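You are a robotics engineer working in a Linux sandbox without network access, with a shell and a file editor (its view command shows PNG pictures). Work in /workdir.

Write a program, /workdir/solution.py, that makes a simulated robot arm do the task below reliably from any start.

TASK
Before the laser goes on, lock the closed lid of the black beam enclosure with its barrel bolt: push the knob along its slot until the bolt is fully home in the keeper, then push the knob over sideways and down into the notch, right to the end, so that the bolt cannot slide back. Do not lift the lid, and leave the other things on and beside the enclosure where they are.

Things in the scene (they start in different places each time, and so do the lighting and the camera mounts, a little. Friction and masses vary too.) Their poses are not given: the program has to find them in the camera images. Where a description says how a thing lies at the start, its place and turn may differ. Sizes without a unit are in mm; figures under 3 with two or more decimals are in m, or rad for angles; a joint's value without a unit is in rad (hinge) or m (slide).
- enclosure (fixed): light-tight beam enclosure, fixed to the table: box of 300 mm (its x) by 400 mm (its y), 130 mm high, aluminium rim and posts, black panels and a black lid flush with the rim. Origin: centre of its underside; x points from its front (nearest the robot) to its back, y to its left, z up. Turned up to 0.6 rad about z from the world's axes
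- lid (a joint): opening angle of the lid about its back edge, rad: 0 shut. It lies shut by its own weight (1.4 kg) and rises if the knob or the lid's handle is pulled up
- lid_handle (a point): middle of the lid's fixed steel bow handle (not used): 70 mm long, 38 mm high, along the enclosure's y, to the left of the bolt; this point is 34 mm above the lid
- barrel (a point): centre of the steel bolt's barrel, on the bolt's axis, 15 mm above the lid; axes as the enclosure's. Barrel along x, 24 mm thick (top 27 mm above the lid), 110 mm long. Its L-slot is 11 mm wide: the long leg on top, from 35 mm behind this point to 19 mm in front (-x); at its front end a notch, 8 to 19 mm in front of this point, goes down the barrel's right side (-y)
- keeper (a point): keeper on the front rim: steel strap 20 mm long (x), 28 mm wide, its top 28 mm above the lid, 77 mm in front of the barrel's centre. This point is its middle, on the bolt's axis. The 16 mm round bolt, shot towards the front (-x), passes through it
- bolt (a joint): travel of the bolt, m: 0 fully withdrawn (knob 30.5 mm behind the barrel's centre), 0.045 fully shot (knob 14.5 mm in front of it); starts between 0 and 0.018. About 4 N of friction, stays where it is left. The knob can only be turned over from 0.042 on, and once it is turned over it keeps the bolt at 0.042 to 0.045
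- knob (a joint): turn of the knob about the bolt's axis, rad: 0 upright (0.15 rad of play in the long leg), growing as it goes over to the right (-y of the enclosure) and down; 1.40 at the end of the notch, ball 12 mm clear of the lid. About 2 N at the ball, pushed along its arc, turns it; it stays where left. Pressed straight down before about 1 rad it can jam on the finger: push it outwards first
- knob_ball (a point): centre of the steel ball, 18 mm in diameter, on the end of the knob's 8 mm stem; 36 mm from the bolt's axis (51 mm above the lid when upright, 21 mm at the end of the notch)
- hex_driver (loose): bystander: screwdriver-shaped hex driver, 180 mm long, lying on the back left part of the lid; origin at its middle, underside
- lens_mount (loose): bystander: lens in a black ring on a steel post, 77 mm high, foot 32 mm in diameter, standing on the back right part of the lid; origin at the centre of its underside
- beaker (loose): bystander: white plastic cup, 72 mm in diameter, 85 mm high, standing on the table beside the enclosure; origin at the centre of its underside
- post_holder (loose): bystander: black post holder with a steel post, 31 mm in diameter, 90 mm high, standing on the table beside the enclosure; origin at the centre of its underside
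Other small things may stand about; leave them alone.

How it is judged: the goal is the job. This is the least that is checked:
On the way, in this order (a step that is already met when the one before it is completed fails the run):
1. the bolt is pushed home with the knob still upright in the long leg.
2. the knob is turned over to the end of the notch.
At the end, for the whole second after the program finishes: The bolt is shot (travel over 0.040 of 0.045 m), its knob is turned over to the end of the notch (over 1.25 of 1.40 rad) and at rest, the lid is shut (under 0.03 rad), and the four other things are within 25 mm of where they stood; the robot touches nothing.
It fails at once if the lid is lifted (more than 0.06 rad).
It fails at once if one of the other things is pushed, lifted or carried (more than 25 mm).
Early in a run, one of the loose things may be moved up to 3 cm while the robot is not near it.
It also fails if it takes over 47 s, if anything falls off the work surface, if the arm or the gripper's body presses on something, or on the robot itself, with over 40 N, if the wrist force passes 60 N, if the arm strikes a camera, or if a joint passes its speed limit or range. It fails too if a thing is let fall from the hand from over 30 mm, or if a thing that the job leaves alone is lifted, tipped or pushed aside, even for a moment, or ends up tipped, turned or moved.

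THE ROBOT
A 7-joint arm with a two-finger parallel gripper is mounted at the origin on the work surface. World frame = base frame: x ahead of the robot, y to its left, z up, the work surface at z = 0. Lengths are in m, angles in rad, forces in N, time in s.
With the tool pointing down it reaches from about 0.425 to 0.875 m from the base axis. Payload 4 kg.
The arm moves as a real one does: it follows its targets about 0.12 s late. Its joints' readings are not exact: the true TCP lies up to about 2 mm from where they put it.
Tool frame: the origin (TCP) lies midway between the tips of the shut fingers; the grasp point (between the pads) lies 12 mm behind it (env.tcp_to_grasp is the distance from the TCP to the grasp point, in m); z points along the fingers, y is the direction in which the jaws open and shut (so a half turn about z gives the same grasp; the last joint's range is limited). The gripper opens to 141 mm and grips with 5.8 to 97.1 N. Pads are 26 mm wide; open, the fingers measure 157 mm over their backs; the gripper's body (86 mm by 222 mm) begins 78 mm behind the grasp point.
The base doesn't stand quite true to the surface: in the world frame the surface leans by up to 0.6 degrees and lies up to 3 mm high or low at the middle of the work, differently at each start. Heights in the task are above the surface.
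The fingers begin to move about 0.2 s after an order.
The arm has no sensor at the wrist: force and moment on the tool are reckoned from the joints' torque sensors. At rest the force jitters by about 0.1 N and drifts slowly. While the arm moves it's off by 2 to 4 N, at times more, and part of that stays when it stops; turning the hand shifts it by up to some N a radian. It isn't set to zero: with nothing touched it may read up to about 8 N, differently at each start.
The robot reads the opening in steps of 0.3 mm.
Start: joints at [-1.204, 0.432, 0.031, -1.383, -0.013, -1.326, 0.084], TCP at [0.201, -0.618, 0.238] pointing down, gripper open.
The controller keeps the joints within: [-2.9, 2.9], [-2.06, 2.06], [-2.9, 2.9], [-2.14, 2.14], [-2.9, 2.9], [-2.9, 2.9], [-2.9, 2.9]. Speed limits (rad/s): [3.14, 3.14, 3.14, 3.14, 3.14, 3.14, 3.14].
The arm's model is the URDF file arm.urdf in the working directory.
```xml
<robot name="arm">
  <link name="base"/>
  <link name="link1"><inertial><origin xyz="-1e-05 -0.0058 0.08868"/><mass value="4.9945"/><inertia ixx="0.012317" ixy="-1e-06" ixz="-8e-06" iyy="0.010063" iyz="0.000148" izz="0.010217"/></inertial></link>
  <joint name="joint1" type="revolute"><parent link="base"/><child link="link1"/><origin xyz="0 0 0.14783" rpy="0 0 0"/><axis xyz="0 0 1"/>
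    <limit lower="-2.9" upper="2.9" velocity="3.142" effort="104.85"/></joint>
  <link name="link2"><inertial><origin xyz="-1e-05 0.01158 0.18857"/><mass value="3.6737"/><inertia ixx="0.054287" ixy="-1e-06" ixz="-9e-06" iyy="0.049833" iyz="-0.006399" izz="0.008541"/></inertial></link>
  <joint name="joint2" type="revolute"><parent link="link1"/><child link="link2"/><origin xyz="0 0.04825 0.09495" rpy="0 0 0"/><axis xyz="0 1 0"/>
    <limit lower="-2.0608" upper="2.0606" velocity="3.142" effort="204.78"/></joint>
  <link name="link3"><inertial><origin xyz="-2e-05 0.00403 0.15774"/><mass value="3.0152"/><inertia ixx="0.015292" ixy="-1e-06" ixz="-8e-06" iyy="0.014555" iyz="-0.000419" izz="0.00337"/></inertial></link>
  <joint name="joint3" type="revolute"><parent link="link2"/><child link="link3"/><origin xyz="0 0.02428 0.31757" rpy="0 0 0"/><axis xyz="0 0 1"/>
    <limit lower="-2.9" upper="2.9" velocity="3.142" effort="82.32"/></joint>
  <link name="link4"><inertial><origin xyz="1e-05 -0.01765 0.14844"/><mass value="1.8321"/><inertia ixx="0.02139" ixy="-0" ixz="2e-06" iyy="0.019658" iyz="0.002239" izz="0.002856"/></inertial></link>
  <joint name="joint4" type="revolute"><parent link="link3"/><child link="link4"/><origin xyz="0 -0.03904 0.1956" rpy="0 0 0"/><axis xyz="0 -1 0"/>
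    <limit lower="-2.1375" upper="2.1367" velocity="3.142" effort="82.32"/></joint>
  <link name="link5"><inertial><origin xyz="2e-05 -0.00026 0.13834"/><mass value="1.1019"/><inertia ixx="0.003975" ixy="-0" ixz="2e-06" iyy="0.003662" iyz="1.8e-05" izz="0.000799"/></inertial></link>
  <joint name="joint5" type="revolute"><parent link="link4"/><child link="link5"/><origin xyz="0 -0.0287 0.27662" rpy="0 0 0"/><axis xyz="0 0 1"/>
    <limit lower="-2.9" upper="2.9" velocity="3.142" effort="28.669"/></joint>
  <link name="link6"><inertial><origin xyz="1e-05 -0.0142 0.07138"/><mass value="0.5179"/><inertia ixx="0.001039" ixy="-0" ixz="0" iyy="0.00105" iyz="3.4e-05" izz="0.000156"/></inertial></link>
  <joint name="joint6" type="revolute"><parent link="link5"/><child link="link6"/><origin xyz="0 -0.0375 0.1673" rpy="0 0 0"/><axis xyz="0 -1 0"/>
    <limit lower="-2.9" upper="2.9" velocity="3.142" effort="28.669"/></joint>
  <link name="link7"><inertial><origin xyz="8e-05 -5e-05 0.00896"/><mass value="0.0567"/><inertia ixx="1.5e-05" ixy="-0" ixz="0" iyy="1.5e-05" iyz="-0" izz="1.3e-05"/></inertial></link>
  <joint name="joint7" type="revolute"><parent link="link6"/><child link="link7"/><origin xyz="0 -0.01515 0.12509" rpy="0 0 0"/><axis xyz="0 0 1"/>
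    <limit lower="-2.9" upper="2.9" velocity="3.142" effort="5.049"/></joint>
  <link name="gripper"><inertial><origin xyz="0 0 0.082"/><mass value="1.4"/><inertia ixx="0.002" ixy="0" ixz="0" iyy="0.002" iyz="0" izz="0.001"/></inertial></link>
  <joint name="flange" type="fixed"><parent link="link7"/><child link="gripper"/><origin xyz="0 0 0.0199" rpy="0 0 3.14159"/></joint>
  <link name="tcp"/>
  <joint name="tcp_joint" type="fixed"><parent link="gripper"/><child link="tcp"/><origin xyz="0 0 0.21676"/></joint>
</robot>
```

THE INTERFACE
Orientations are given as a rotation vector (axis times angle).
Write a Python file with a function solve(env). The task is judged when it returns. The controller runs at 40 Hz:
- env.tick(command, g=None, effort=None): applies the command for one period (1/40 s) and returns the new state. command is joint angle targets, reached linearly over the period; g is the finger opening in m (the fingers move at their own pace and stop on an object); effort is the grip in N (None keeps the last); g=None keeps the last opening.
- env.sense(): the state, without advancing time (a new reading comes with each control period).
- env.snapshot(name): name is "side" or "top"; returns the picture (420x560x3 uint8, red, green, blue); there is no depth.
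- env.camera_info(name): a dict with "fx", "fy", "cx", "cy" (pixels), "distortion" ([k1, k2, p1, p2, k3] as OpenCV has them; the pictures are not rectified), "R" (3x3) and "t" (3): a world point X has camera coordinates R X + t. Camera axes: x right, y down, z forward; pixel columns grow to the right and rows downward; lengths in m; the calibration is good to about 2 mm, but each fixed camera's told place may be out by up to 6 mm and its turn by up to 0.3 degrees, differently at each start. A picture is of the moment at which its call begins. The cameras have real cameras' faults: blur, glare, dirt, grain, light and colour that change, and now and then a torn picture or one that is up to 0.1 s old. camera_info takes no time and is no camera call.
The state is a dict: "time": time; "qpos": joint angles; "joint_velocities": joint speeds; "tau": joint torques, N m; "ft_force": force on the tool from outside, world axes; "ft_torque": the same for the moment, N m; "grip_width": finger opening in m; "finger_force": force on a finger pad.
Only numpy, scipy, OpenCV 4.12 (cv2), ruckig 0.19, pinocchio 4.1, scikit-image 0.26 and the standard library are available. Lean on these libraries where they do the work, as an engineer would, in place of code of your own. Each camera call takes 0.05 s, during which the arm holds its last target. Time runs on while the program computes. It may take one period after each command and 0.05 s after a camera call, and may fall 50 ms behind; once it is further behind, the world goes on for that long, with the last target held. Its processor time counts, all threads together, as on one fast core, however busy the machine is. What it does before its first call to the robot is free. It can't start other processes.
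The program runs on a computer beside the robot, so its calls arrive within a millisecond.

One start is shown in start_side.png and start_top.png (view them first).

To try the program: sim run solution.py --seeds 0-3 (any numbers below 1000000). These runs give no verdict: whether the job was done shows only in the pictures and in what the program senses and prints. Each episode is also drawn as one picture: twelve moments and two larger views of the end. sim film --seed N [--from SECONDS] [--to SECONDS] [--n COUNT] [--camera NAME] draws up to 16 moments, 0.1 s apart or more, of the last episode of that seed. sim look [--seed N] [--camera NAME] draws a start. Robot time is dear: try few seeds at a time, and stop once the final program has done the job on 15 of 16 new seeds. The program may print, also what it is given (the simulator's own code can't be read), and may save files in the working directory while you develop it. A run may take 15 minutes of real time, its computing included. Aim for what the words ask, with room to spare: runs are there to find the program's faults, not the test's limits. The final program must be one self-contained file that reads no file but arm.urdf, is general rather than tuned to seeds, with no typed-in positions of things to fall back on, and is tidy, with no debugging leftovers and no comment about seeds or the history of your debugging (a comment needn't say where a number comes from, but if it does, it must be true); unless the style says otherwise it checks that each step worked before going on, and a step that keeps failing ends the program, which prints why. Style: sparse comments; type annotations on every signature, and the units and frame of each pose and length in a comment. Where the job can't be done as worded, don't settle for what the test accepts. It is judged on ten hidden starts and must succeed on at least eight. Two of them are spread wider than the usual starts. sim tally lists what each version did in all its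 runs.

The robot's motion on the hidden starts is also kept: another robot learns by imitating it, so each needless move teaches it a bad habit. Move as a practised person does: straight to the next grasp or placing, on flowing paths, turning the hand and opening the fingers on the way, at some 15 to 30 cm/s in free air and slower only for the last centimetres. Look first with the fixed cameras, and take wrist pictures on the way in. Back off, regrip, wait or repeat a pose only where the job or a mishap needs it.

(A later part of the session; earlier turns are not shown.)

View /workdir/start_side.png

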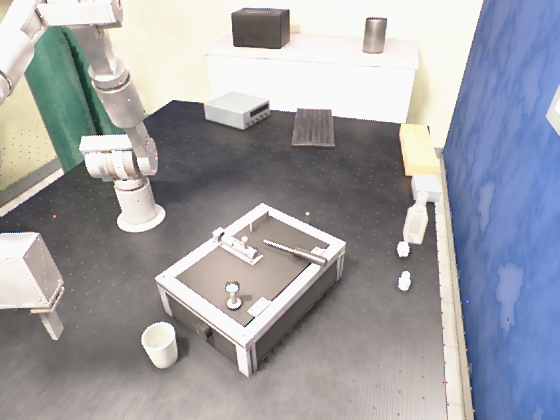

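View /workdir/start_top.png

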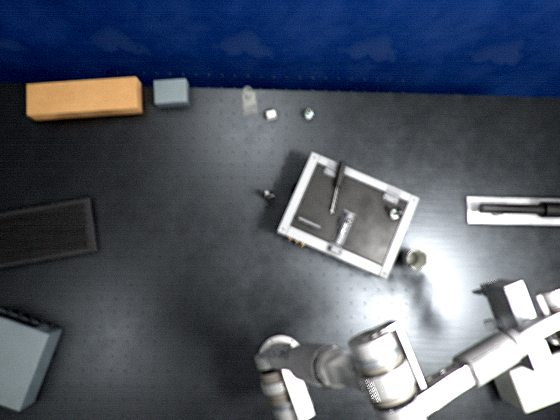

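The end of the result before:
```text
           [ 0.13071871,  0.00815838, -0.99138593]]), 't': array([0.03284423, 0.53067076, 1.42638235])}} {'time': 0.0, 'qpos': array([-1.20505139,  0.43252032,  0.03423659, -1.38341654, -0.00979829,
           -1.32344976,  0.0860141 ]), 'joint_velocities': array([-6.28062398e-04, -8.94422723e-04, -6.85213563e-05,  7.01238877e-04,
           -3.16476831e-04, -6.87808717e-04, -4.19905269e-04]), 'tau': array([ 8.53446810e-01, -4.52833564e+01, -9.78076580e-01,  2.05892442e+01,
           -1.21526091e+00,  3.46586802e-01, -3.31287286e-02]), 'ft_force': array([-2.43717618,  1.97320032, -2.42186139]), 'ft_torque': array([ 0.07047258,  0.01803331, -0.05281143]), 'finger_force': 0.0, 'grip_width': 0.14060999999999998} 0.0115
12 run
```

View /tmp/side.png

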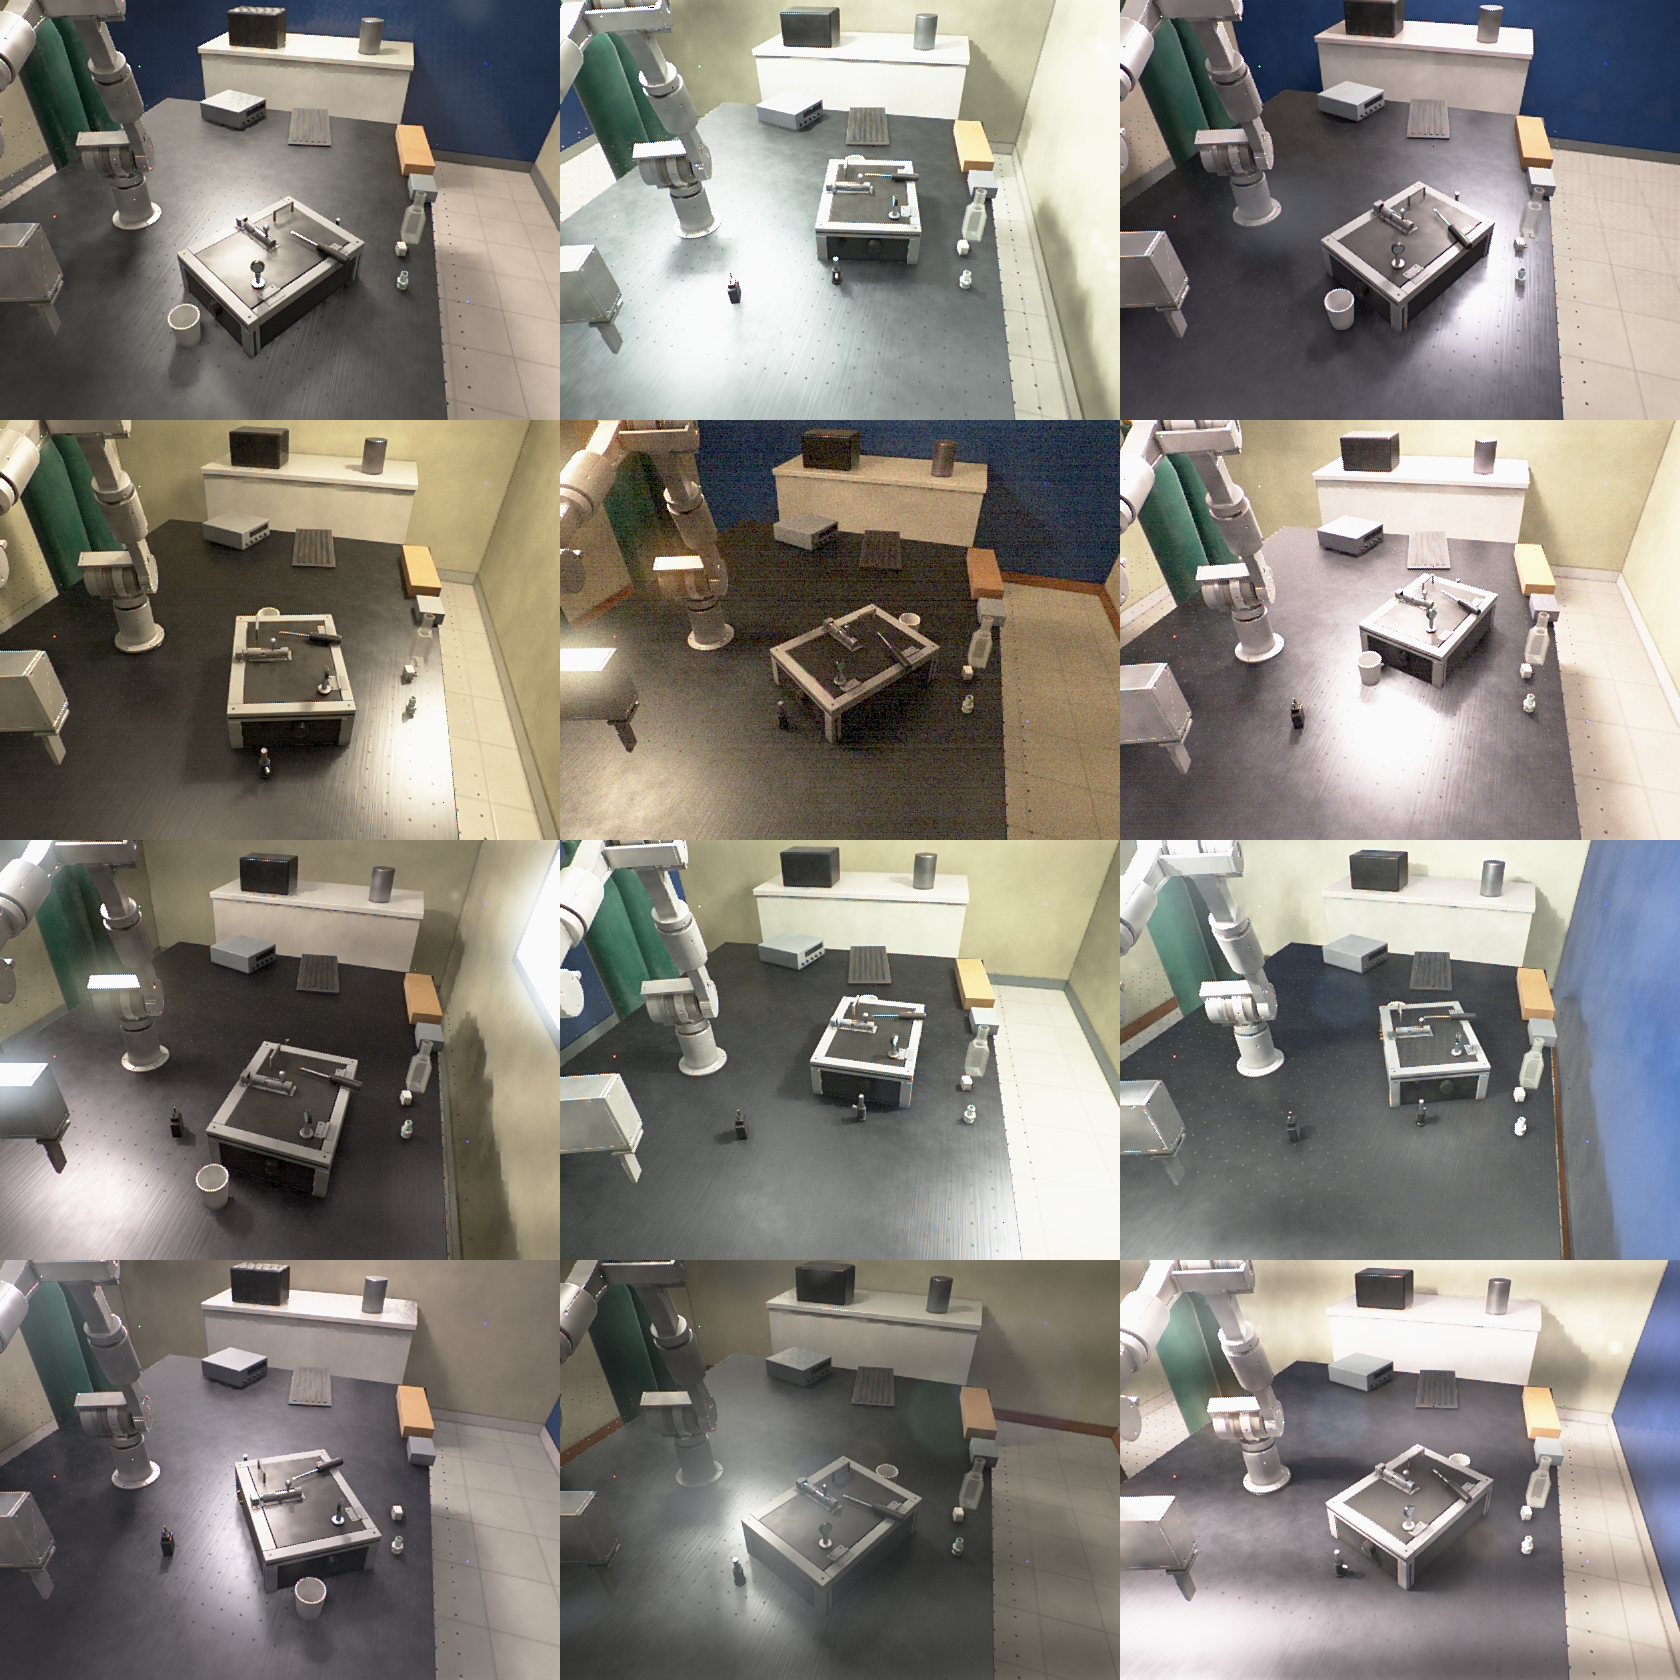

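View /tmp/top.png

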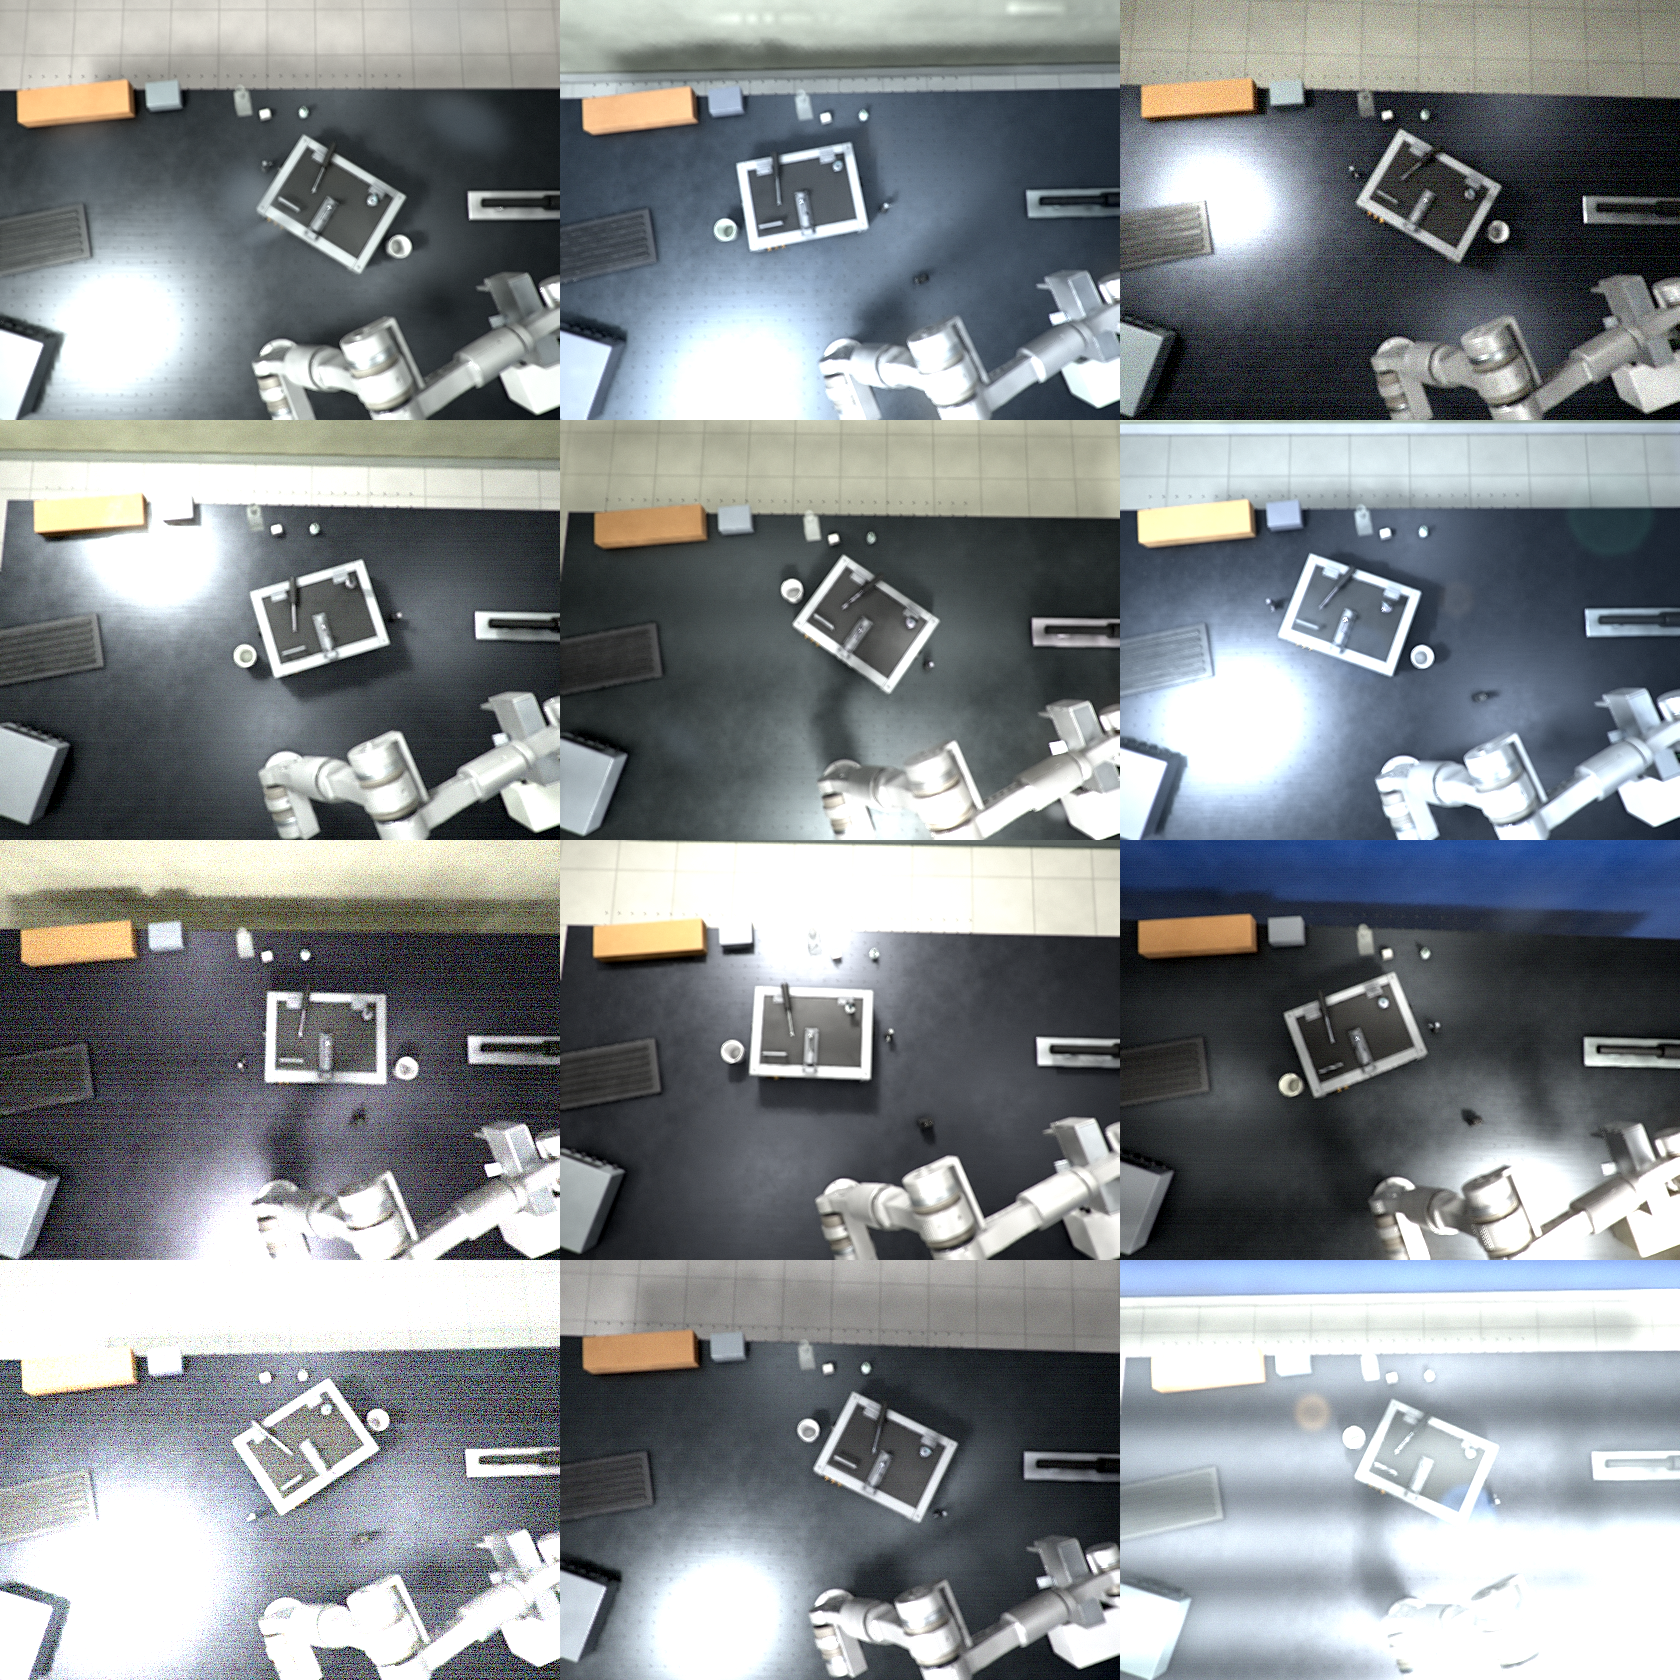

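```bash
cd /workdir; cat > dev/vis0.py <<'E'
import numpy as np, cv2, pickle, time
from scipy.spatial.transform import Rotation as Rot
def project(cam,P):
    c=P@cam['R'].T+cam['t']; x=c[...,0]/c[...,2]; y=c[...,1]/c[...,2]
    k1,k2,p1,p2,k3=cam['distortion']; r=x*x+y*y; f=1+r*(k1+r*(k2+r*k3))
    return np.stack([cam['fx']*(x*f+2*p1*x*y+p2*(r+2*x*x))+cam['cx'],cam['fy']*(y*f+p1*(r+2*y*y)+2*p2*x*y)+cam['cy']],-1)
def sample(im,cam,P):
    uv=project(cam,P).astype(np.float32); return cv2.remap(im,uv[...,0],uv[...,1],cv2.INTER_CUBIC,borderMode=cv2.BORDER_REPLICATE)
def coarse(ims,cams):
    S=.005; X,Y=np.meshgrid(np.arange(.1,1.15,S),np.arange(-.65,.65,S),indexing='ij'); P=np.stack([X,Y,X*0+.13],-1)
    F=[]
    for n in ims:
        g=sample(cv2.GaussianBlur(ims[n],(0,0),.7),cams[n],P); d=g-cv2.GaussianBlur(g,(0,0),4)
        F.append(d/(np.sqrt(cv2.GaussianBlur(d*d,(0,0),5))+2))
    F=sum(F); u,v=np.meshgrid(np.arange(-54,55)*S,np.arange(-54,55)*S,indexing='ij'); best=(-1,)
    for a in np.arange(-.9,.91,.04):
        x=u*np.cos(a)+v*np.sin(a); y=-u*np.sin(a)+v*np.cos(a); e=np.maximum(abs(x)-.15,abs(y)-.2)
        T=((e<0)&(e>-.03)).astype(np.float32); T-=cv2.GaussianBlur(T,(0,0),4)
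        r=cv2.matchTemplate(F,T,cv2.TM_CCORR)/(T*T).sum(); i,j=np.unravel_index(r.argmax(),r.shape)
        if r[i,j]>best[0]: best=(r[i,j],X[i+54,j+54],Y[i+54,j+54],a)
    return best
if __name__=='__main__':
    out={'side':[],'top':[]}
    for s in range(12):
        d=pickle.load(open(f'data/s{s}.pkl','rb')); ims={n:np.mean(d[n],axis=(0,3)).astype(np.float32) for n in out}
        t=time.time(); b=coarse(ims,d['info']); print(s,np.round(b,3),time.time()-t,[np.round(coarse({n:ims[n]},d['info']),3) for n in ims],[np.round(-c['R'].T@c['t'],2) for c in d['info'].values()])
        x,y=np.meshgrid(np.arange(.2,-.2,-.001),np.arange(.25,-.25,-.001),indexing='ij'); a=b[3]
        P=np.stack([b[1]+x*np.cos(a)-y*np.sin(a),b[2]+x*np.sin(a)+y*np.cos(a),x*0+.13],-1)
        for n in out: out[n].append(sample(np.mean(d[n],0).astype(np.uint8),d['info'][n],P)[:,:,::-1])
    for n in out: cv2.imwrite(f'/tmp/{n}.png',np.vstack([np.hstack(out[n][i:i+4]) for i in(0,4,8)]))
E
python3 dev/vis0.py
```

View /tmp/side.png

View /tmp/top.png

```text
0 [ 3.479  0.545 -0.165 -0.58 ] 0.06116771697998047 [array([ 1.518,  0.545, -0.165, -0.54 ]), array([ 2.13 ,  0.55 , -0.165, -0.58 ])] [array([ 0.76, -0.89,  0.79]), array([0.36, 0.  , 1.46])]
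1 [2.907 0.58  0.145 0.18 ] 0.061228036880493164 [array([1.847, 0.585, 0.13 , 0.18 ]), array([2.114, 0.575, 0.15 , 0.18 ])] [array([ 0.77, -0.87,  0.81]), array([0.35, 0.02, 1.48])]
2 [ 3.884  0.585 -0.09  -0.5  ] 0.05988049507141113 [array([ 1.718,  0.585, -0.09 , -0.5  ]), array([ 2.166,  0.585, -0.09 , -0.5  ])] [array([ 0.76, -0.87,  0.82]), array([0.35, 0.03, 1.48])]
3 [ 3.936  0.55  -0.1    0.3  ] 0.05905771255493164 [array([ 1.849,  0.555, -0.105,  0.3  ]), array([ 2.209,  0.55 , -0.1  ,  0.3  ])] [array([ 0.73, -0.86,  0.79]), array([0.35, 0.02, 1.48])]
4 [ 4.028  0.555 -0.065 -0.62 ] 0.058632850646972656 [array([ 1.875,  0.555, -0.065, -0.62 ]), array([ 2.154,  0.555, -0.065, -0.62 ])] [array([ 0.78, -0.89,  0.83]), array([0.35, 0.01, 1.48])]
5 [ 3.263  0.57   0.175 -0.34 ] 0.05531024932861328 [array([ 1.15 ,  0.57 ,  0.175, -0.34 ]), array([ 2.113,  0.57 ,  0.175, -0.34 ])] [array([ 0.75, -0.88,  0.8 ]), array([0.35, 0.02, 1.47])]
6 [ 3.832  0.575 -0.145 -0.02 ] 0.05858206748962402 [array([ 2.076,  0.58 , -0.145, -0.02 ]), array([ 2.126,  0.575, -0.15 , -0.02 ])] [array([ 0.77, -0.88,  0.81]), array([0.39, 0.  , 1.47])]
7 [ 3.748  0.58   0.13  -0.02 ] 0.05655813217163086 [array([ 1.909,  0.575,  0.13 , -0.02 ]), array([ 2.082,  0.58 ,  0.125, -0.02 ])] [array([ 0.74, -0.89,  0.81]), array([ 0.33, -0.  ,  1.46])]
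8 [3.754 0.575 0.15  0.38 ] 0.056533098220825195 [array([1.905, 0.575, 0.145, 0.38 ]), array([2.077, 0.575, 0.15 , 0.38 ])] [array([ 0.78, -0.88,  0.83]), array([0.38, 0.03, 1.47])]
9 [ 3.272  0.61  -0.075  0.58 ] 0.05804181098937988 [array([ 1.74,  0.61, -0.08,  0.58]), array([ 1.861,  0.615, -0.075,  0.58 ])] [array([ 0.78, -0.86,  0.82]), array([0.36, 0.03, 1.48])]
10 [ 3.491  0.555 -0.145 -0.42 ] 0.05433201789855957 [array([ 1.628,  0.555, -0.145, -0.42 ]), array([ 2.142,  0.555, -0.15 , -0.42 ])] [array([ 0.79, -0.87,  0.83]), array([0.39, 0.01, 1.49])]
11 [ 3.412  0.55  -0.065 -0.42 ] 0.05397748947143555 [array([ 1.842,  0.555, -0.065, -0.42 ]), array([ 1.79 ,  0.545, -0.065, -0.42 ])] [array([ 0.77, -0.88,  0.84]), array([0.34, 0.02, 1.48])]
```

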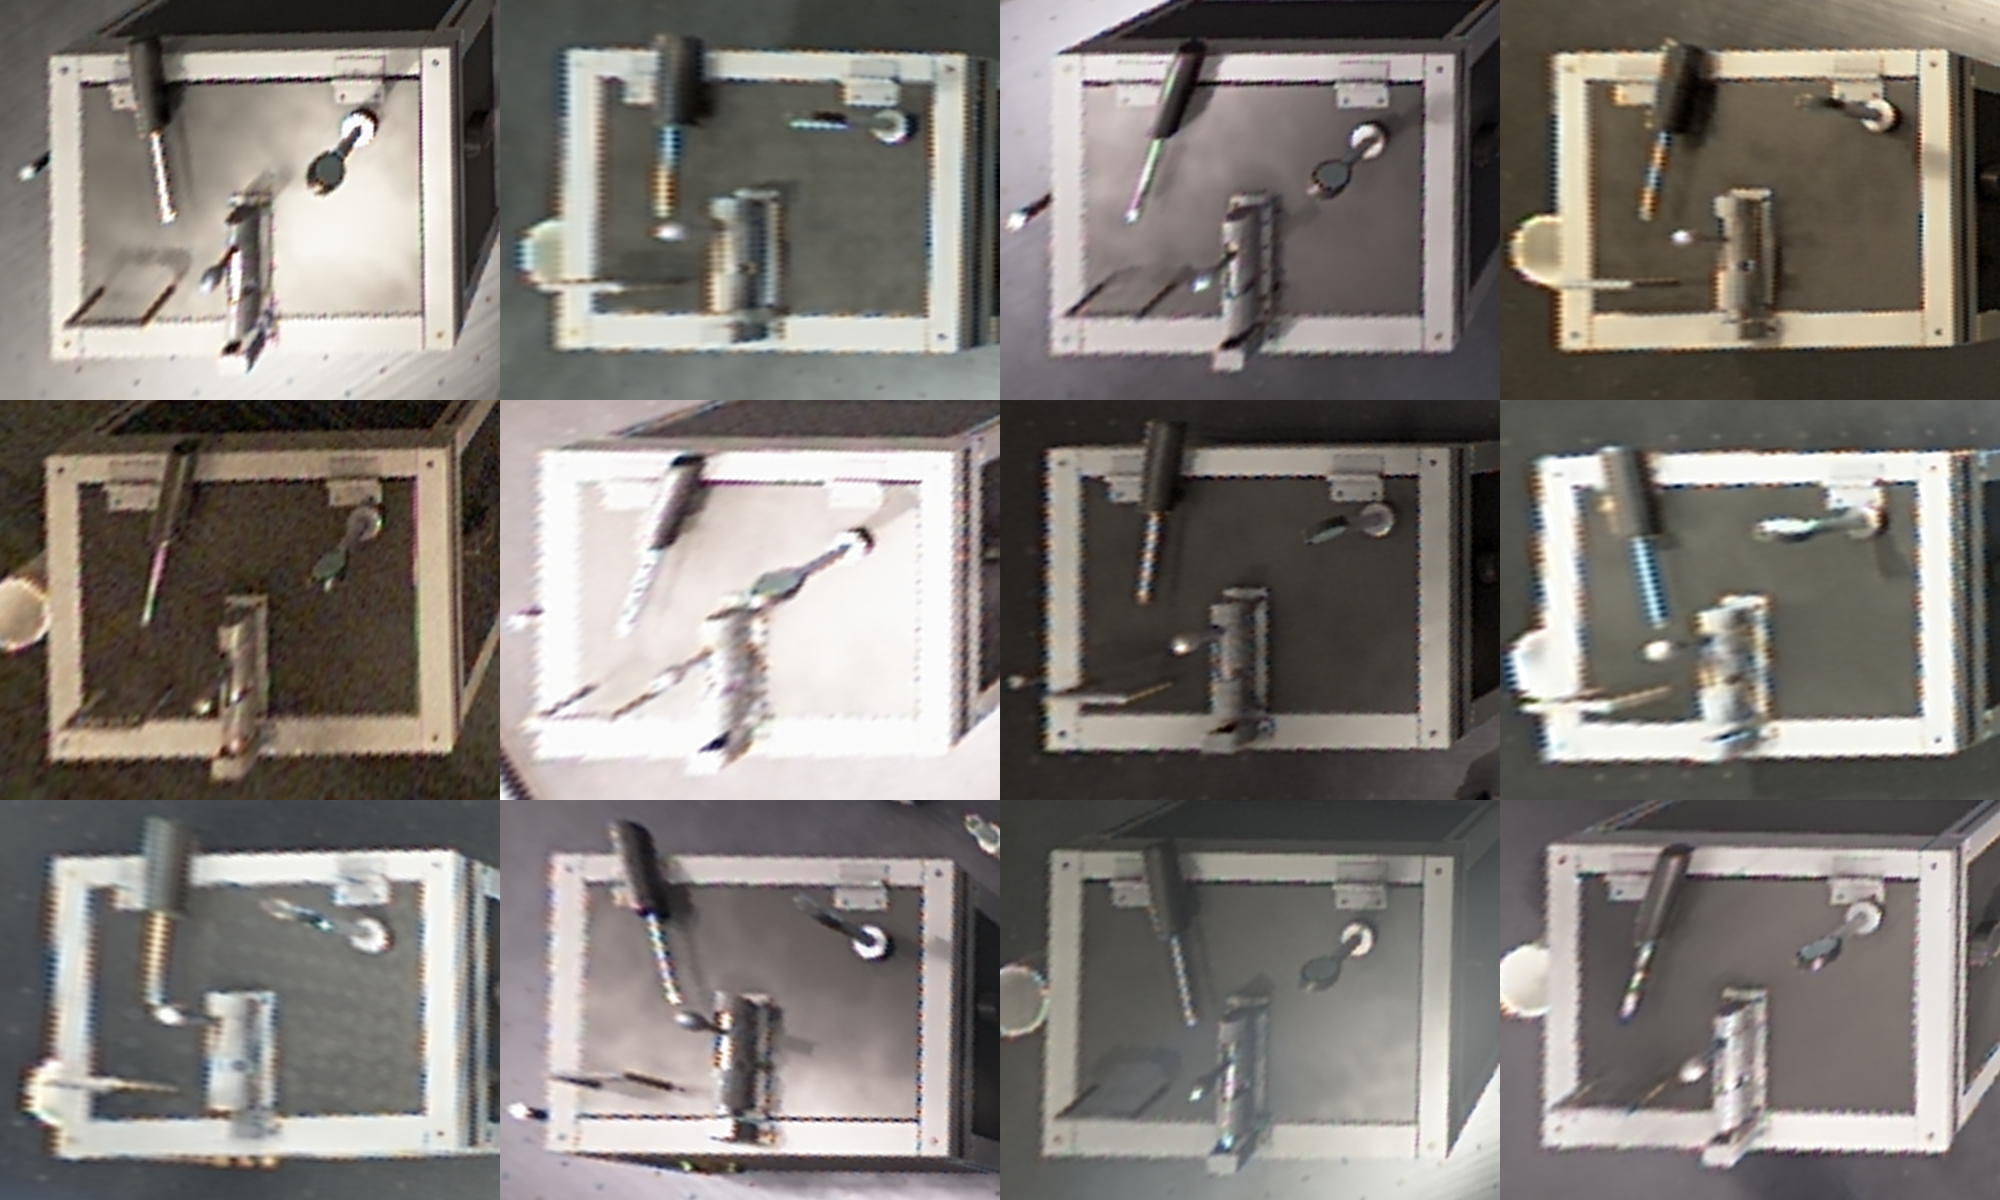

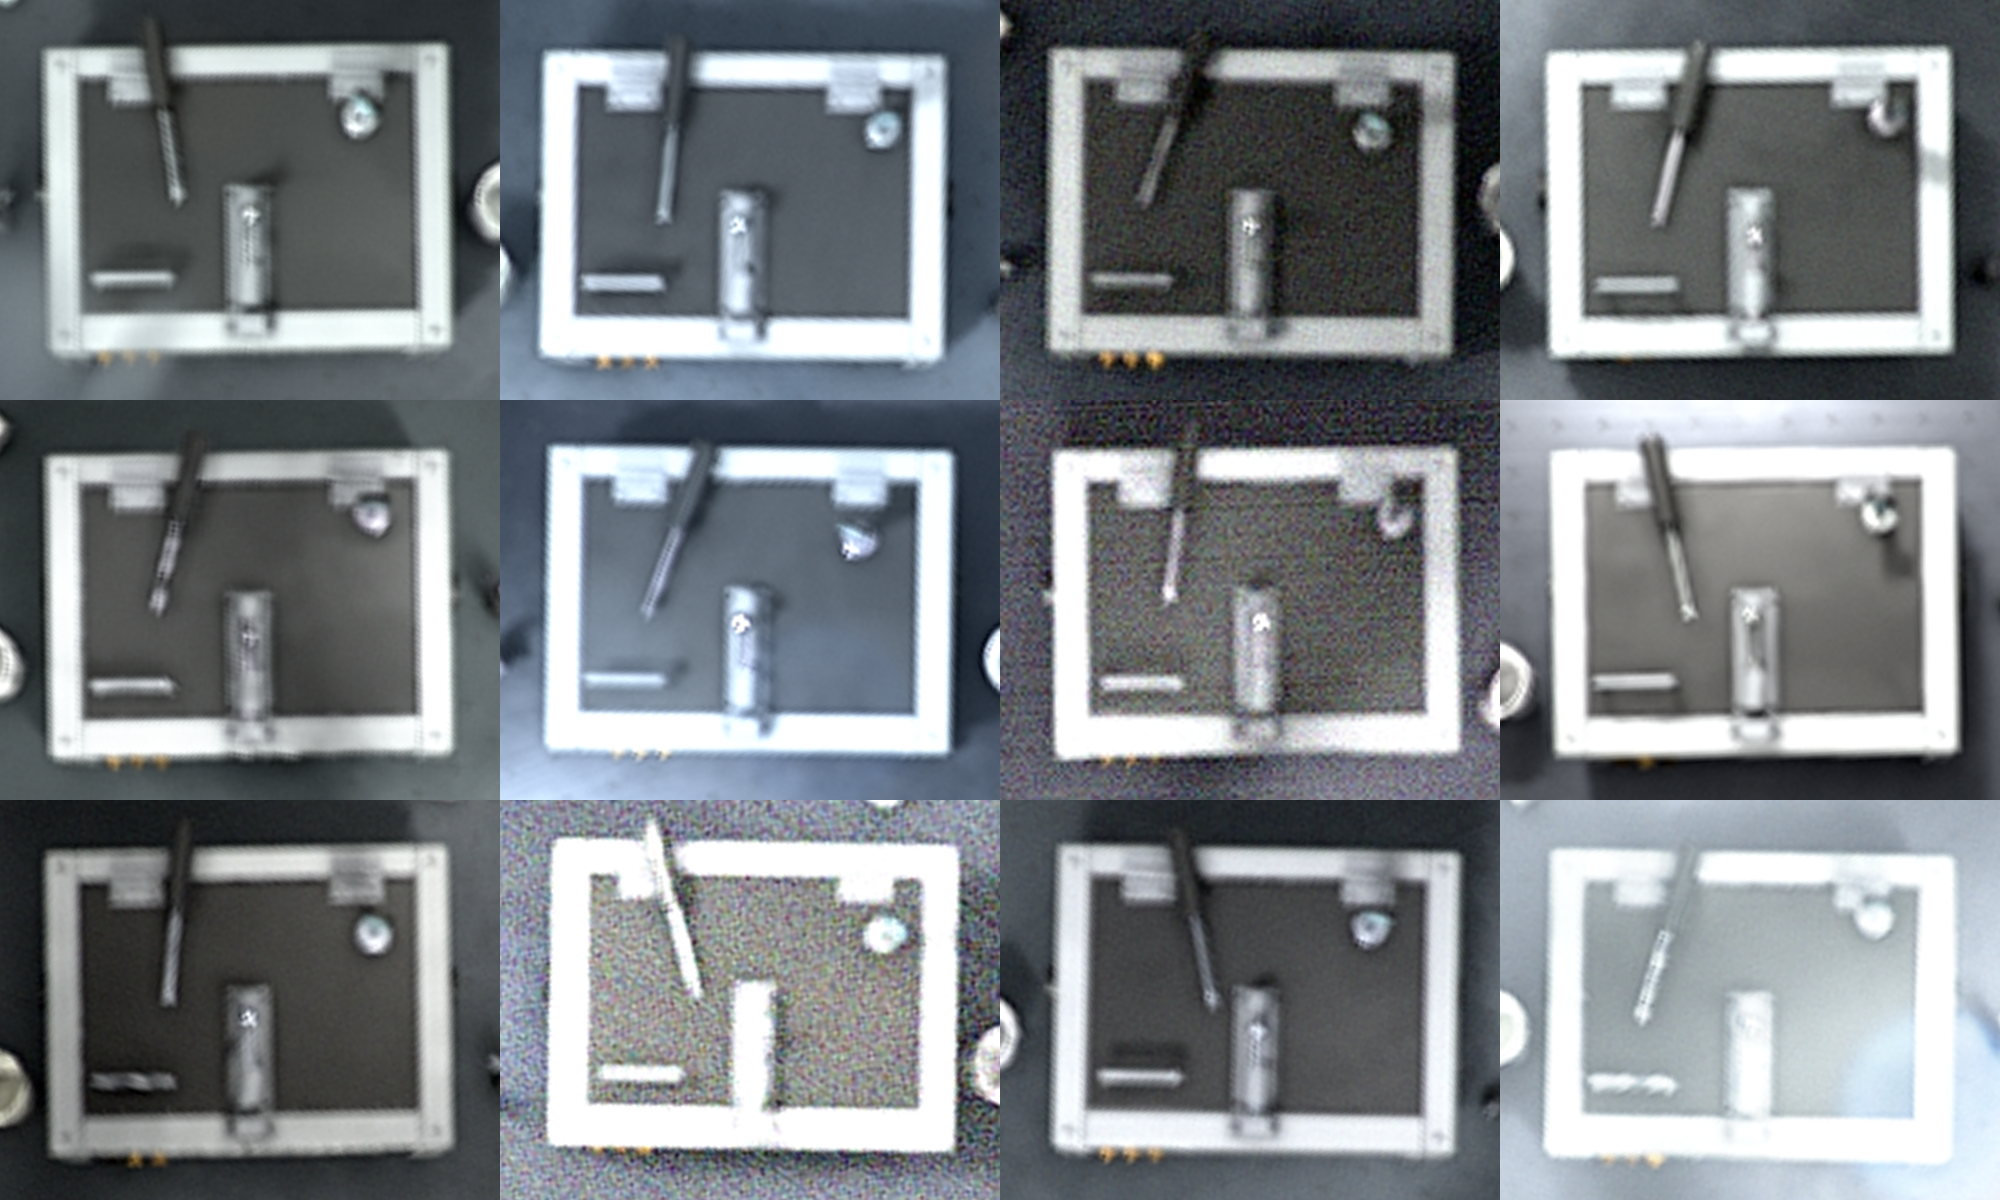

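```bash
cd /workdir; cat > dev/vis1.py <<'E'
import sys; sys.path.insert(0,'dev')
from vis0 import *
from scipy.optimize import least_squares
from scipy.ndimage import gaussian_filter1d
HALF=np.array([.15,.2]); RIM=.032
def frame(p): return Rot.from_euler('xyz',p[3:6]).as_matrix(),p[:3]
def edges(im,cam,p,reach):
    R,o=frame(p); eye=-cam['R'].T@cam['t']; out=[]
    off=np.arange(-reach,reach+1e-6,.0005)
    for ax in(0,1):
      for sg in(-1,1):
        n=sg*np.eye(3)[ax]; t=np.eye(3)[1-ax]
        for inner in(0,1):
            d=HALF[ax]-inner*RIM
            v=R.T@(eye-o)-n*d
            if not inner and v@n>.12*v[2]: continue
            L=HALF[1-ax]-RIM-.015
            st=np.linspace(-L,L,14)
            P=(d+off)[None,None,:,None]*n+(st[:,None]+np.linspace(-.009,.009,9))[:,:,None,None]*t
            g=sample(im,cam,P.reshape(-1,len(off),3)@R.T+o).reshape(14,9,-1).mean(1)
            g=gaussian_filter1d(g,3,axis=1,order=1,mode='nearest')*(1 if inner else -1)
            for s,r in zip(st,g):
                k=r.argmax()
                if 0<k<len(r)-1 and r[k]>.3:
                    e=off[k]+.0005*.5*(r[k-1]-r[k+1])/(r[k-1]-2*r[k]+r[k+1])
                    X=R@((d+e)*n+s*t)+o; out.append([*(X-eye),*n,d,1-2*inner])
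    return eye,np.array(out)
def fit(obs,p0,dbg=False):
    def res(z,split=False):
        R,o=frame(z[:6]); r=[]
        for i,(eye,E) in enumerate(obs):
            c=z[6+7*i:13+7*i]; ray=Rot.from_rotvec(c[3:6]).apply(E[:,:3])@R; e=(eye+c[:3]-o)@R
            X=e-ray*(e[2]/ray[:,2:]); m=(X*E[:,3:6]).sum(1)-E[:,6]-c[6]*E[:,7]
            r.append(m)
        if split: return r
        m=np.concatenate(r); m=m/(1+(m/.0012)**2)**.4/.0016
        pr=[(z[2]-.13)/.002,z[3]/.005,z[4]/.005]
        return np.r_[m,pr,z[6:]/np.tile([.003]*3+[.0025]*3+[.002],len(obs))]
    s=least_squares(res,np.r_[p0,np.zeros(7*len(obs))],x_scale=.003,max_nfev=25)
    return s.x,res(s.x,True),np.sqrt(np.diag(np.linalg.inv(s.jac.T@s.jac)))
if __name__=='__main__':
    np.set_printoptions(suppress=True,precision=1,linewidth=200)
    acc={}
    for s in range(12):
        d=pickle.load(open(f'data/s{s}.pkl','rb')); cams=d['info']; ims={n:np.mean(d[n],axis=(0,3)).astype(np.float32) for n in cams}
        t=time.time(); b=coarse(ims,cams); p=np.array([b[1],b[2],.13,0,0,b[3]]); obs=[];ps=[]
        for n in cams:
            q=p
            for reach in(.018,.008):
                o=edges(ims[n],cams[n],q,reach); z,r,_=fit([o],q); 
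                # apparent pose
                q=z[:6].copy(); ray=q[:3]-o[0]-z[6:9]; q[:3]=o[0]+Rot.from_rotvec(-z[9:12]).apply(ray)
            obs.append(o); ps.append(q)
            x,y=np.meshgrid(np.arange(.05,-.17,-.00025),np.arange(.07,-.07,-.00025),indexing='ij'); R,o_=frame(q)
            for h in(0,.027): acc.setdefault((n,h),[]).append(sample(ims[n],cams[n],np.stack([x,y,x*0+h],-1)@R.T+o_))
        z,r,sd=fit(obs,p)
        print(s,z[:6]*1e3,'side',(ps[0]-z[:6])[[0,1,2,5]]*1e3,'top',(ps[1]-z[:6])[[0,1,2,5]]*1e3,'bloom',z[[12,19]]*1e3,[(len(a),int((abs(a)<.0015).sum())) for a in r],sd[:3]*1e3,round(time.time()-t,2))
        E=obs[1][1]; print('      ',np.array([np.median(r[1][m]) if m.any() else np.nan for m in [(E[:,3+a]==sg)&(E[:,7]==i) for a in(0,1) for sg in(-1,1) for i in(1,-1)]])*1e3)
    ims=[]
    for k in [('top',0),('top',.027),('side',0)]:
        im=cv2.cvtColor(cv2.normalize(np.mean(acc[k],0),None,0,255,cv2.NORM_MINMAX).astype(np.uint8),cv2.COLOR_GRAY2BGR)
        for x in range(40,-170,-20): cv2.line(im,(0,(50-x)*4),(150,(50-x)*4),(0,0,255)); cv2.putText(im,str(x),(0,(50-x)*4),0,.5,(0,255,255))
        im[::8,280]=(0,0,255); ims.append(im)
    cv2.imwrite('/tmp/a.png',np.hstack(ims))
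E
python3 dev/vis1.py
```

View /tmp/a.png

```text
0 [ 548.1 -171.2  133.1    4.7    6.6 -563.3] side [-1.3 -2.9  3.2  3.2] top [ 0.5  5.9  5.4 -1.7] bloom [-1.1 -1.3] [(81, 62), (112, 80)] [2.9 2.9 1.6] 0.35
       [ 4.  -2.5 -0.5  1.5  0.5  0.2  0.3  0.3]
1 [578.4 144.  130.2   7.    8.3 168.8] side [ 3.4 -6.6 -4.1 -5. ] top [-4.3  6.7  5.5  0.2] bloom [0.6 1. ] [(98, 76), (112, 81)] [3.1 3.  1.6] 0.29
       [ 3.8 -3.3 -0.  -0.   0.1  0.2  0.1  0.4]
2 [ 584.4  -97.5  133.1    5.5    2.9 -504.7] side [ 1.  -4.2  3.   4.2] top [-1.9  6.7  6.1 -3.5] bloom [ 0.5 -1. ] [(82, 67), (112, 73)] [3.  2.9 1.6] 0.32
       [ 2.7 -2.6 -0.4  1.5  0.5  0.1  0.7  0.4]
3 [548.9 -98.1 131.4  -2.7  -4.1 311.8] side [ 2.  -0.2 -6.7 -0. ] top [-0.4 -1.1  7.5 -0.6] bloom [-0.6  0.9] [(98, 68), (112, 79)] [3.  2.9 1.6] 0.27
       [ 3.8 -3.7 -0.   0.1  0.2  0.4  0.2  0.3]
4 [ 555.9  -67.5  132.2    1.7    4.1 -602.7] side [ 2.4 -3.2  2.8  3.4] top [-3.4  4.3  3.7 -1.7] bloom [-0.1 -0.9] [(84, 57), (112, 71)] [3.  3.  1.6] 0.28
       [ 1.  -3.7 -0.1  3.4  0.1  0.2  4.7  0.1]
5 [ 571.4  170.5  132.     6.8    1.2 -350.2] side [  3.8 -18.3  12.8   7.7] top [-1.   5.3  4.6 -1.5] bloom [-0.3  1. ] [(82, 43), (112, 83)] [3.1 3.7 1.6] 0.27
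       [ 0.4 -3.7 -0.1  3.7  0.1  0.   0.1  0.2]
6 [ 576.6 -148.9  132.4    2.6    3.5  -15.5] side [ 1.3  1.5  0.4 -3.2] top [-1.6 -0.9  4.9  7.8] bloom [-0.4  1.1] [(97, 68), (112, 72)] [2.9 2.9 1.6] 0.3
       [ 3.8 -1.4 -1.4  0.5  0.4  0.7  0.4  0.2]
7 [577.9 122.8 132.3   8.8  -1.8  -6.6] side [-1.1  0.5  2.5  2.7] top [ 2.2  2.4  5.7 -1.6] bloom [1.2 0.5] [(97, 73), (112, 79)] [3.1 3.  1.6] 0.31
       [ 4.5 -1.9 -0.8  0.7  1.  -0.   0.   0.4]
8 [576.7 148.7 131.    3.5   3.3 399. ] side [ 0.3 -5.5 -0.3 -0.2] top [-0.1  3.8  3.5 -0.5] bloom [0.5 0.2] [(94, 59), (112, 59)] [3.1 3.3 1.7] 0.32
       [ 6.  -2.9 -0.  -1.6  0.   1.7  0.1  0.3]
9 [613.  -77.3 131.3   5.8   3.8 567.3] side [-3.1 -1.7  0.4  2.3] top [ 6.1  3.7 -0.2 -2. ] bloom [-0.8  3.3] [(83, 61), (111, 80)] [2.9 3.1 1.6] 0.31
       [ 0.4 -3.1 -0.1  3.6 -0.4  1.1  1.1 -0.4]
10 [ 556.6 -154.2  132.9    2.     6.6 -438.9] side [0.3 0.3 6.7 0.6] top [-2.3  2.3  1.8 -0.4] bloom [-1.1 -1.1] [(83, 61), (112, 76)] [3.  2.9 1.6] 0.28
       [ 3.5 -3.  -0.3  1.4  0.1  0.2  0.2  0.1]
11 [ 554.7  -67.1  131.1    2.2   -0.2 -436.1] side [ 3.7 -2.6  2.7  0.1] top [-4.2  3.4  1.2 -0.5] bloom [-0.3  1.4] [(81, 56), (112, 62)] [3.  3.1 1.7] 0.29
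       [ 5.  -0.  -3.8  0.5  3.9 -0.2 -0.1  0. ]
```

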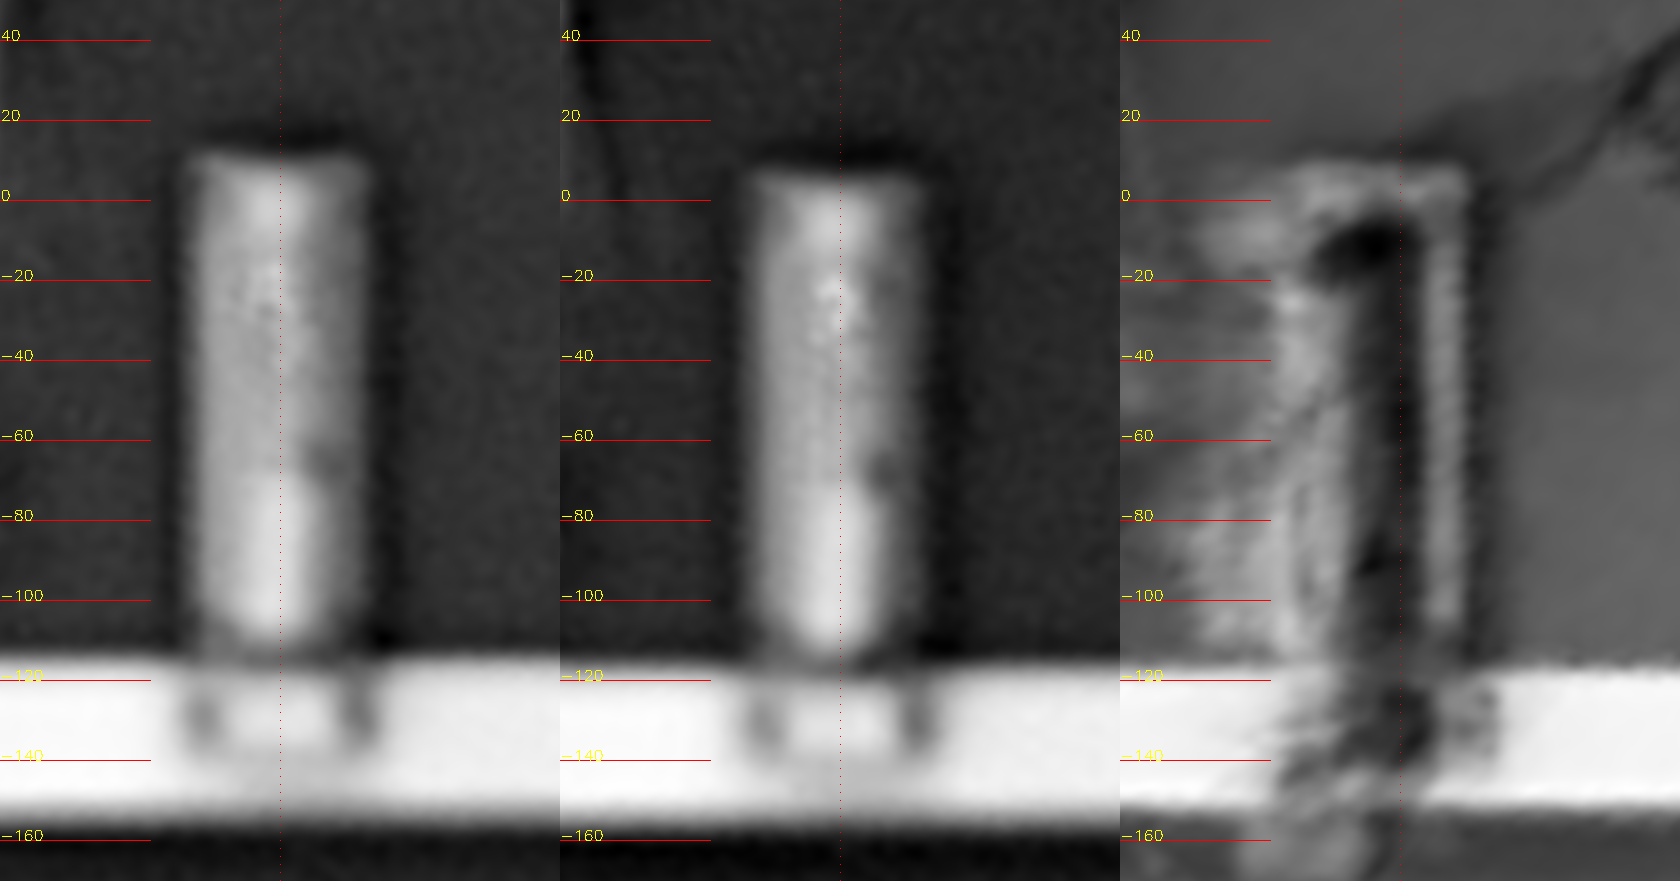

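```bash
cd /workdir; cat > dev/vis2.py <<'E'
import sys; sys.path.insert(0,'dev')
from vis1 import *
np.set_printoptions(suppress=True,precision=1,linewidth=200)
for n in('top','side'):
  print(n,'front o,i back o,i right o,i left o,i | widths | centre-line spans'); A=[]
  for s in range(12):
    d=pickle.load(open(f'data/s{s}.pkl','rb')); cams=d['info']; ims={n:np.mean(d[n],axis=(0,3)).astype(np.float32) for n in cams}
    b=coarse(ims,cams); p=np.array([b[1],b[2],.13,0,0,b[3]]); o=edges(ims[n],cams[n],p,.018); z,_,_=fit([o],p); p[5]=z[5]
    eye,E=o; R,o_=frame(p); X=(E[:,:3]+eye-o_)@R; m=(X*E[:,3:6]).sum(1)
    e=np.array([np.median(m[k]) if k.any() else np.nan for k in [(E[:,3+a]==sg)&(E[:,7]==i) for a in(0,1) for sg in(-1,1) for i in(1,-1)]])*1e3
    r=np.r_[e[::2]-e[1::2],e[0]+e[2],e[1]+e[3],e[4]+e[6],e[5]+e[7]]; A.append(r); print(s,e,r)
  print(np.nanmedian(A,0))
E
python3 dev/vis2.py; sim look --seed 3 --camera side;  sim look --seed 3 --camera foo
```

```text
top front o,i back o,i right o,i left o,i | widths | centre-line spans
0 [147.9 111.9 154.3 126.7 198.9 169.2 201.6 172. ] [ 36.   27.7  29.7  29.7 302.3 238.6 400.5 341.2]
1 [158.5 117.1 147.7 113.8 195.  161.1 208.8 175. ] [ 41.4  33.9  33.9  33.9 306.2 230.9 403.9 336. ]
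2 [151.7 116.3 150.  121.9 202.5 172.2 198.9 168.7] [ 35.4  28.1  30.3  30.2 301.7 238.2 401.4 340.9]
3 [156.  114.3 151.7 117.8 202.6 168.8 202.3 168.5] [ 41.7  33.9  33.8  33.8 307.6 232.1 404.9 337.2]
4 [152.7 117.6 147.5 120.7 199.7 169.5 205.  170. ] [ 35.1  26.8  30.2  35.  300.2 238.3 404.8 339.5]
5 [151.1 112.8 152.3 122.  200.2 166.1 204.3 170.1] [ 38.3  30.2  34.1  34.2 303.4 234.9 404.5 336.2]
6 [154.7 114.3 152.1 120.2 208.  174.3 197.  162.4] [ 40.3  31.9  33.7  34.5 306.8 234.5 405.  336.8]
7 [155.5 114.7 152.1 120.1 206.6 172.5 198.  165.1] [ 40.8  32.   34.1  32.9 307.6 234.8 404.7 337.7]
8 [155.  111.8 154.1 119.9 199.1 168.6 202.7 170.5] [ 43.2  34.3  30.5  32.2 309.1 231.7 401.8 339.1]
9 [148.8 105.7 159.4 123.8 206.7 169.6 201.5 161.3] [ 43.1  35.6  37.   40.2 308.2 229.5 408.2 331. ]
10 [149.4 113.1 152.2 124.4 206.5 176.8 192.9 163. ] [ 36.4  27.8  29.7  29.9 301.7 237.5 399.4 339.7]
11 [158.5 116.4 148.2 117.6 204.7 165.2 203.2 168.3] [ 42.1  30.6  39.5  34.9 306.7 234.  407.8 333.5]
[ 40.5  31.3  33.8  33.9 306.4 234.7 404.6 337.5]
side front o,i back o,i right o,i left o,i | widths | centre-line spans
0 [154.  120.    nan 122.    nan 173.1 199.7 169.3] [ 34.1   nan   nan  30.5   nan 242.    nan 342.4]
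1 [149.6 115.  149.  122.1   nan 181.2 187.8 154.2] [ 34.6  26.9   nan  33.5 298.6 237.    nan 335.5]
2 [151.8 116.9   nan 119.9   nan 174.  198.7 169. ] [ 34.9   nan   nan  29.7   nan 236.8   nan 343. ]
3 [147.5 113.2 149.1 122.8   nan 171.4 192.6 161.4] [ 34.4  26.4   nan  31.2 296.6 235.9   nan 332.9]
4 [155.1 118.6   nan 121.1   nan 167.9 202.7 170.3] [ 36.4   nan   nan  32.4   nan 239.7   nan 338.2]
5 [155.2 117.4   nan 120.3   nan 170.3 212.  171.8] [ 37.9   nan   nan  40.3   nan 237.7   nan 342.1]
6 [148.6 114.2 152.3 125.    nan 169.2 202.4 171. ] [ 34.4  27.3   nan  31.4 301.  239.2   nan 340.2]
7 [156.8 120.6 147.  117.    nan 169.6 208.1 171.8] [ 36.2  30.    nan  36.3 303.9 237.6   nan 341.4]
8 [155.5 117.8 147.  117.5   nan 173.7 195.  162. ] [ 37.7  29.5   nan  33.  302.5 235.3   nan 335.7]
9 [  nan 120.3 143.4 116.9   nan 171.8 200.4 168.7] [  nan  26.5   nan  31.7   nan 237.2   nan 340.5]
10 [156.9 123.2   nan 120.2   nan 171.5 202.9 172.3] [ 33.8   nan   nan  30.5   nan 243.4   nan 343.9]
11 [148.1 111.8   nan 125.4   nan 166.7 204.3 172.9] [ 36.2   nan   nan  31.4   nan 237.2   nan 339.5]
[ 34.9  27.1   nan  31.6 301.  237.4   nan 340.4]
picture: /workdir/pics/look_1.png
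/workdir/dev/vis2.py:12: RuntimeWarning: All-NaN slice encountered
  print(np.nanmedian(A,0))
refused: cameras: side, top
```

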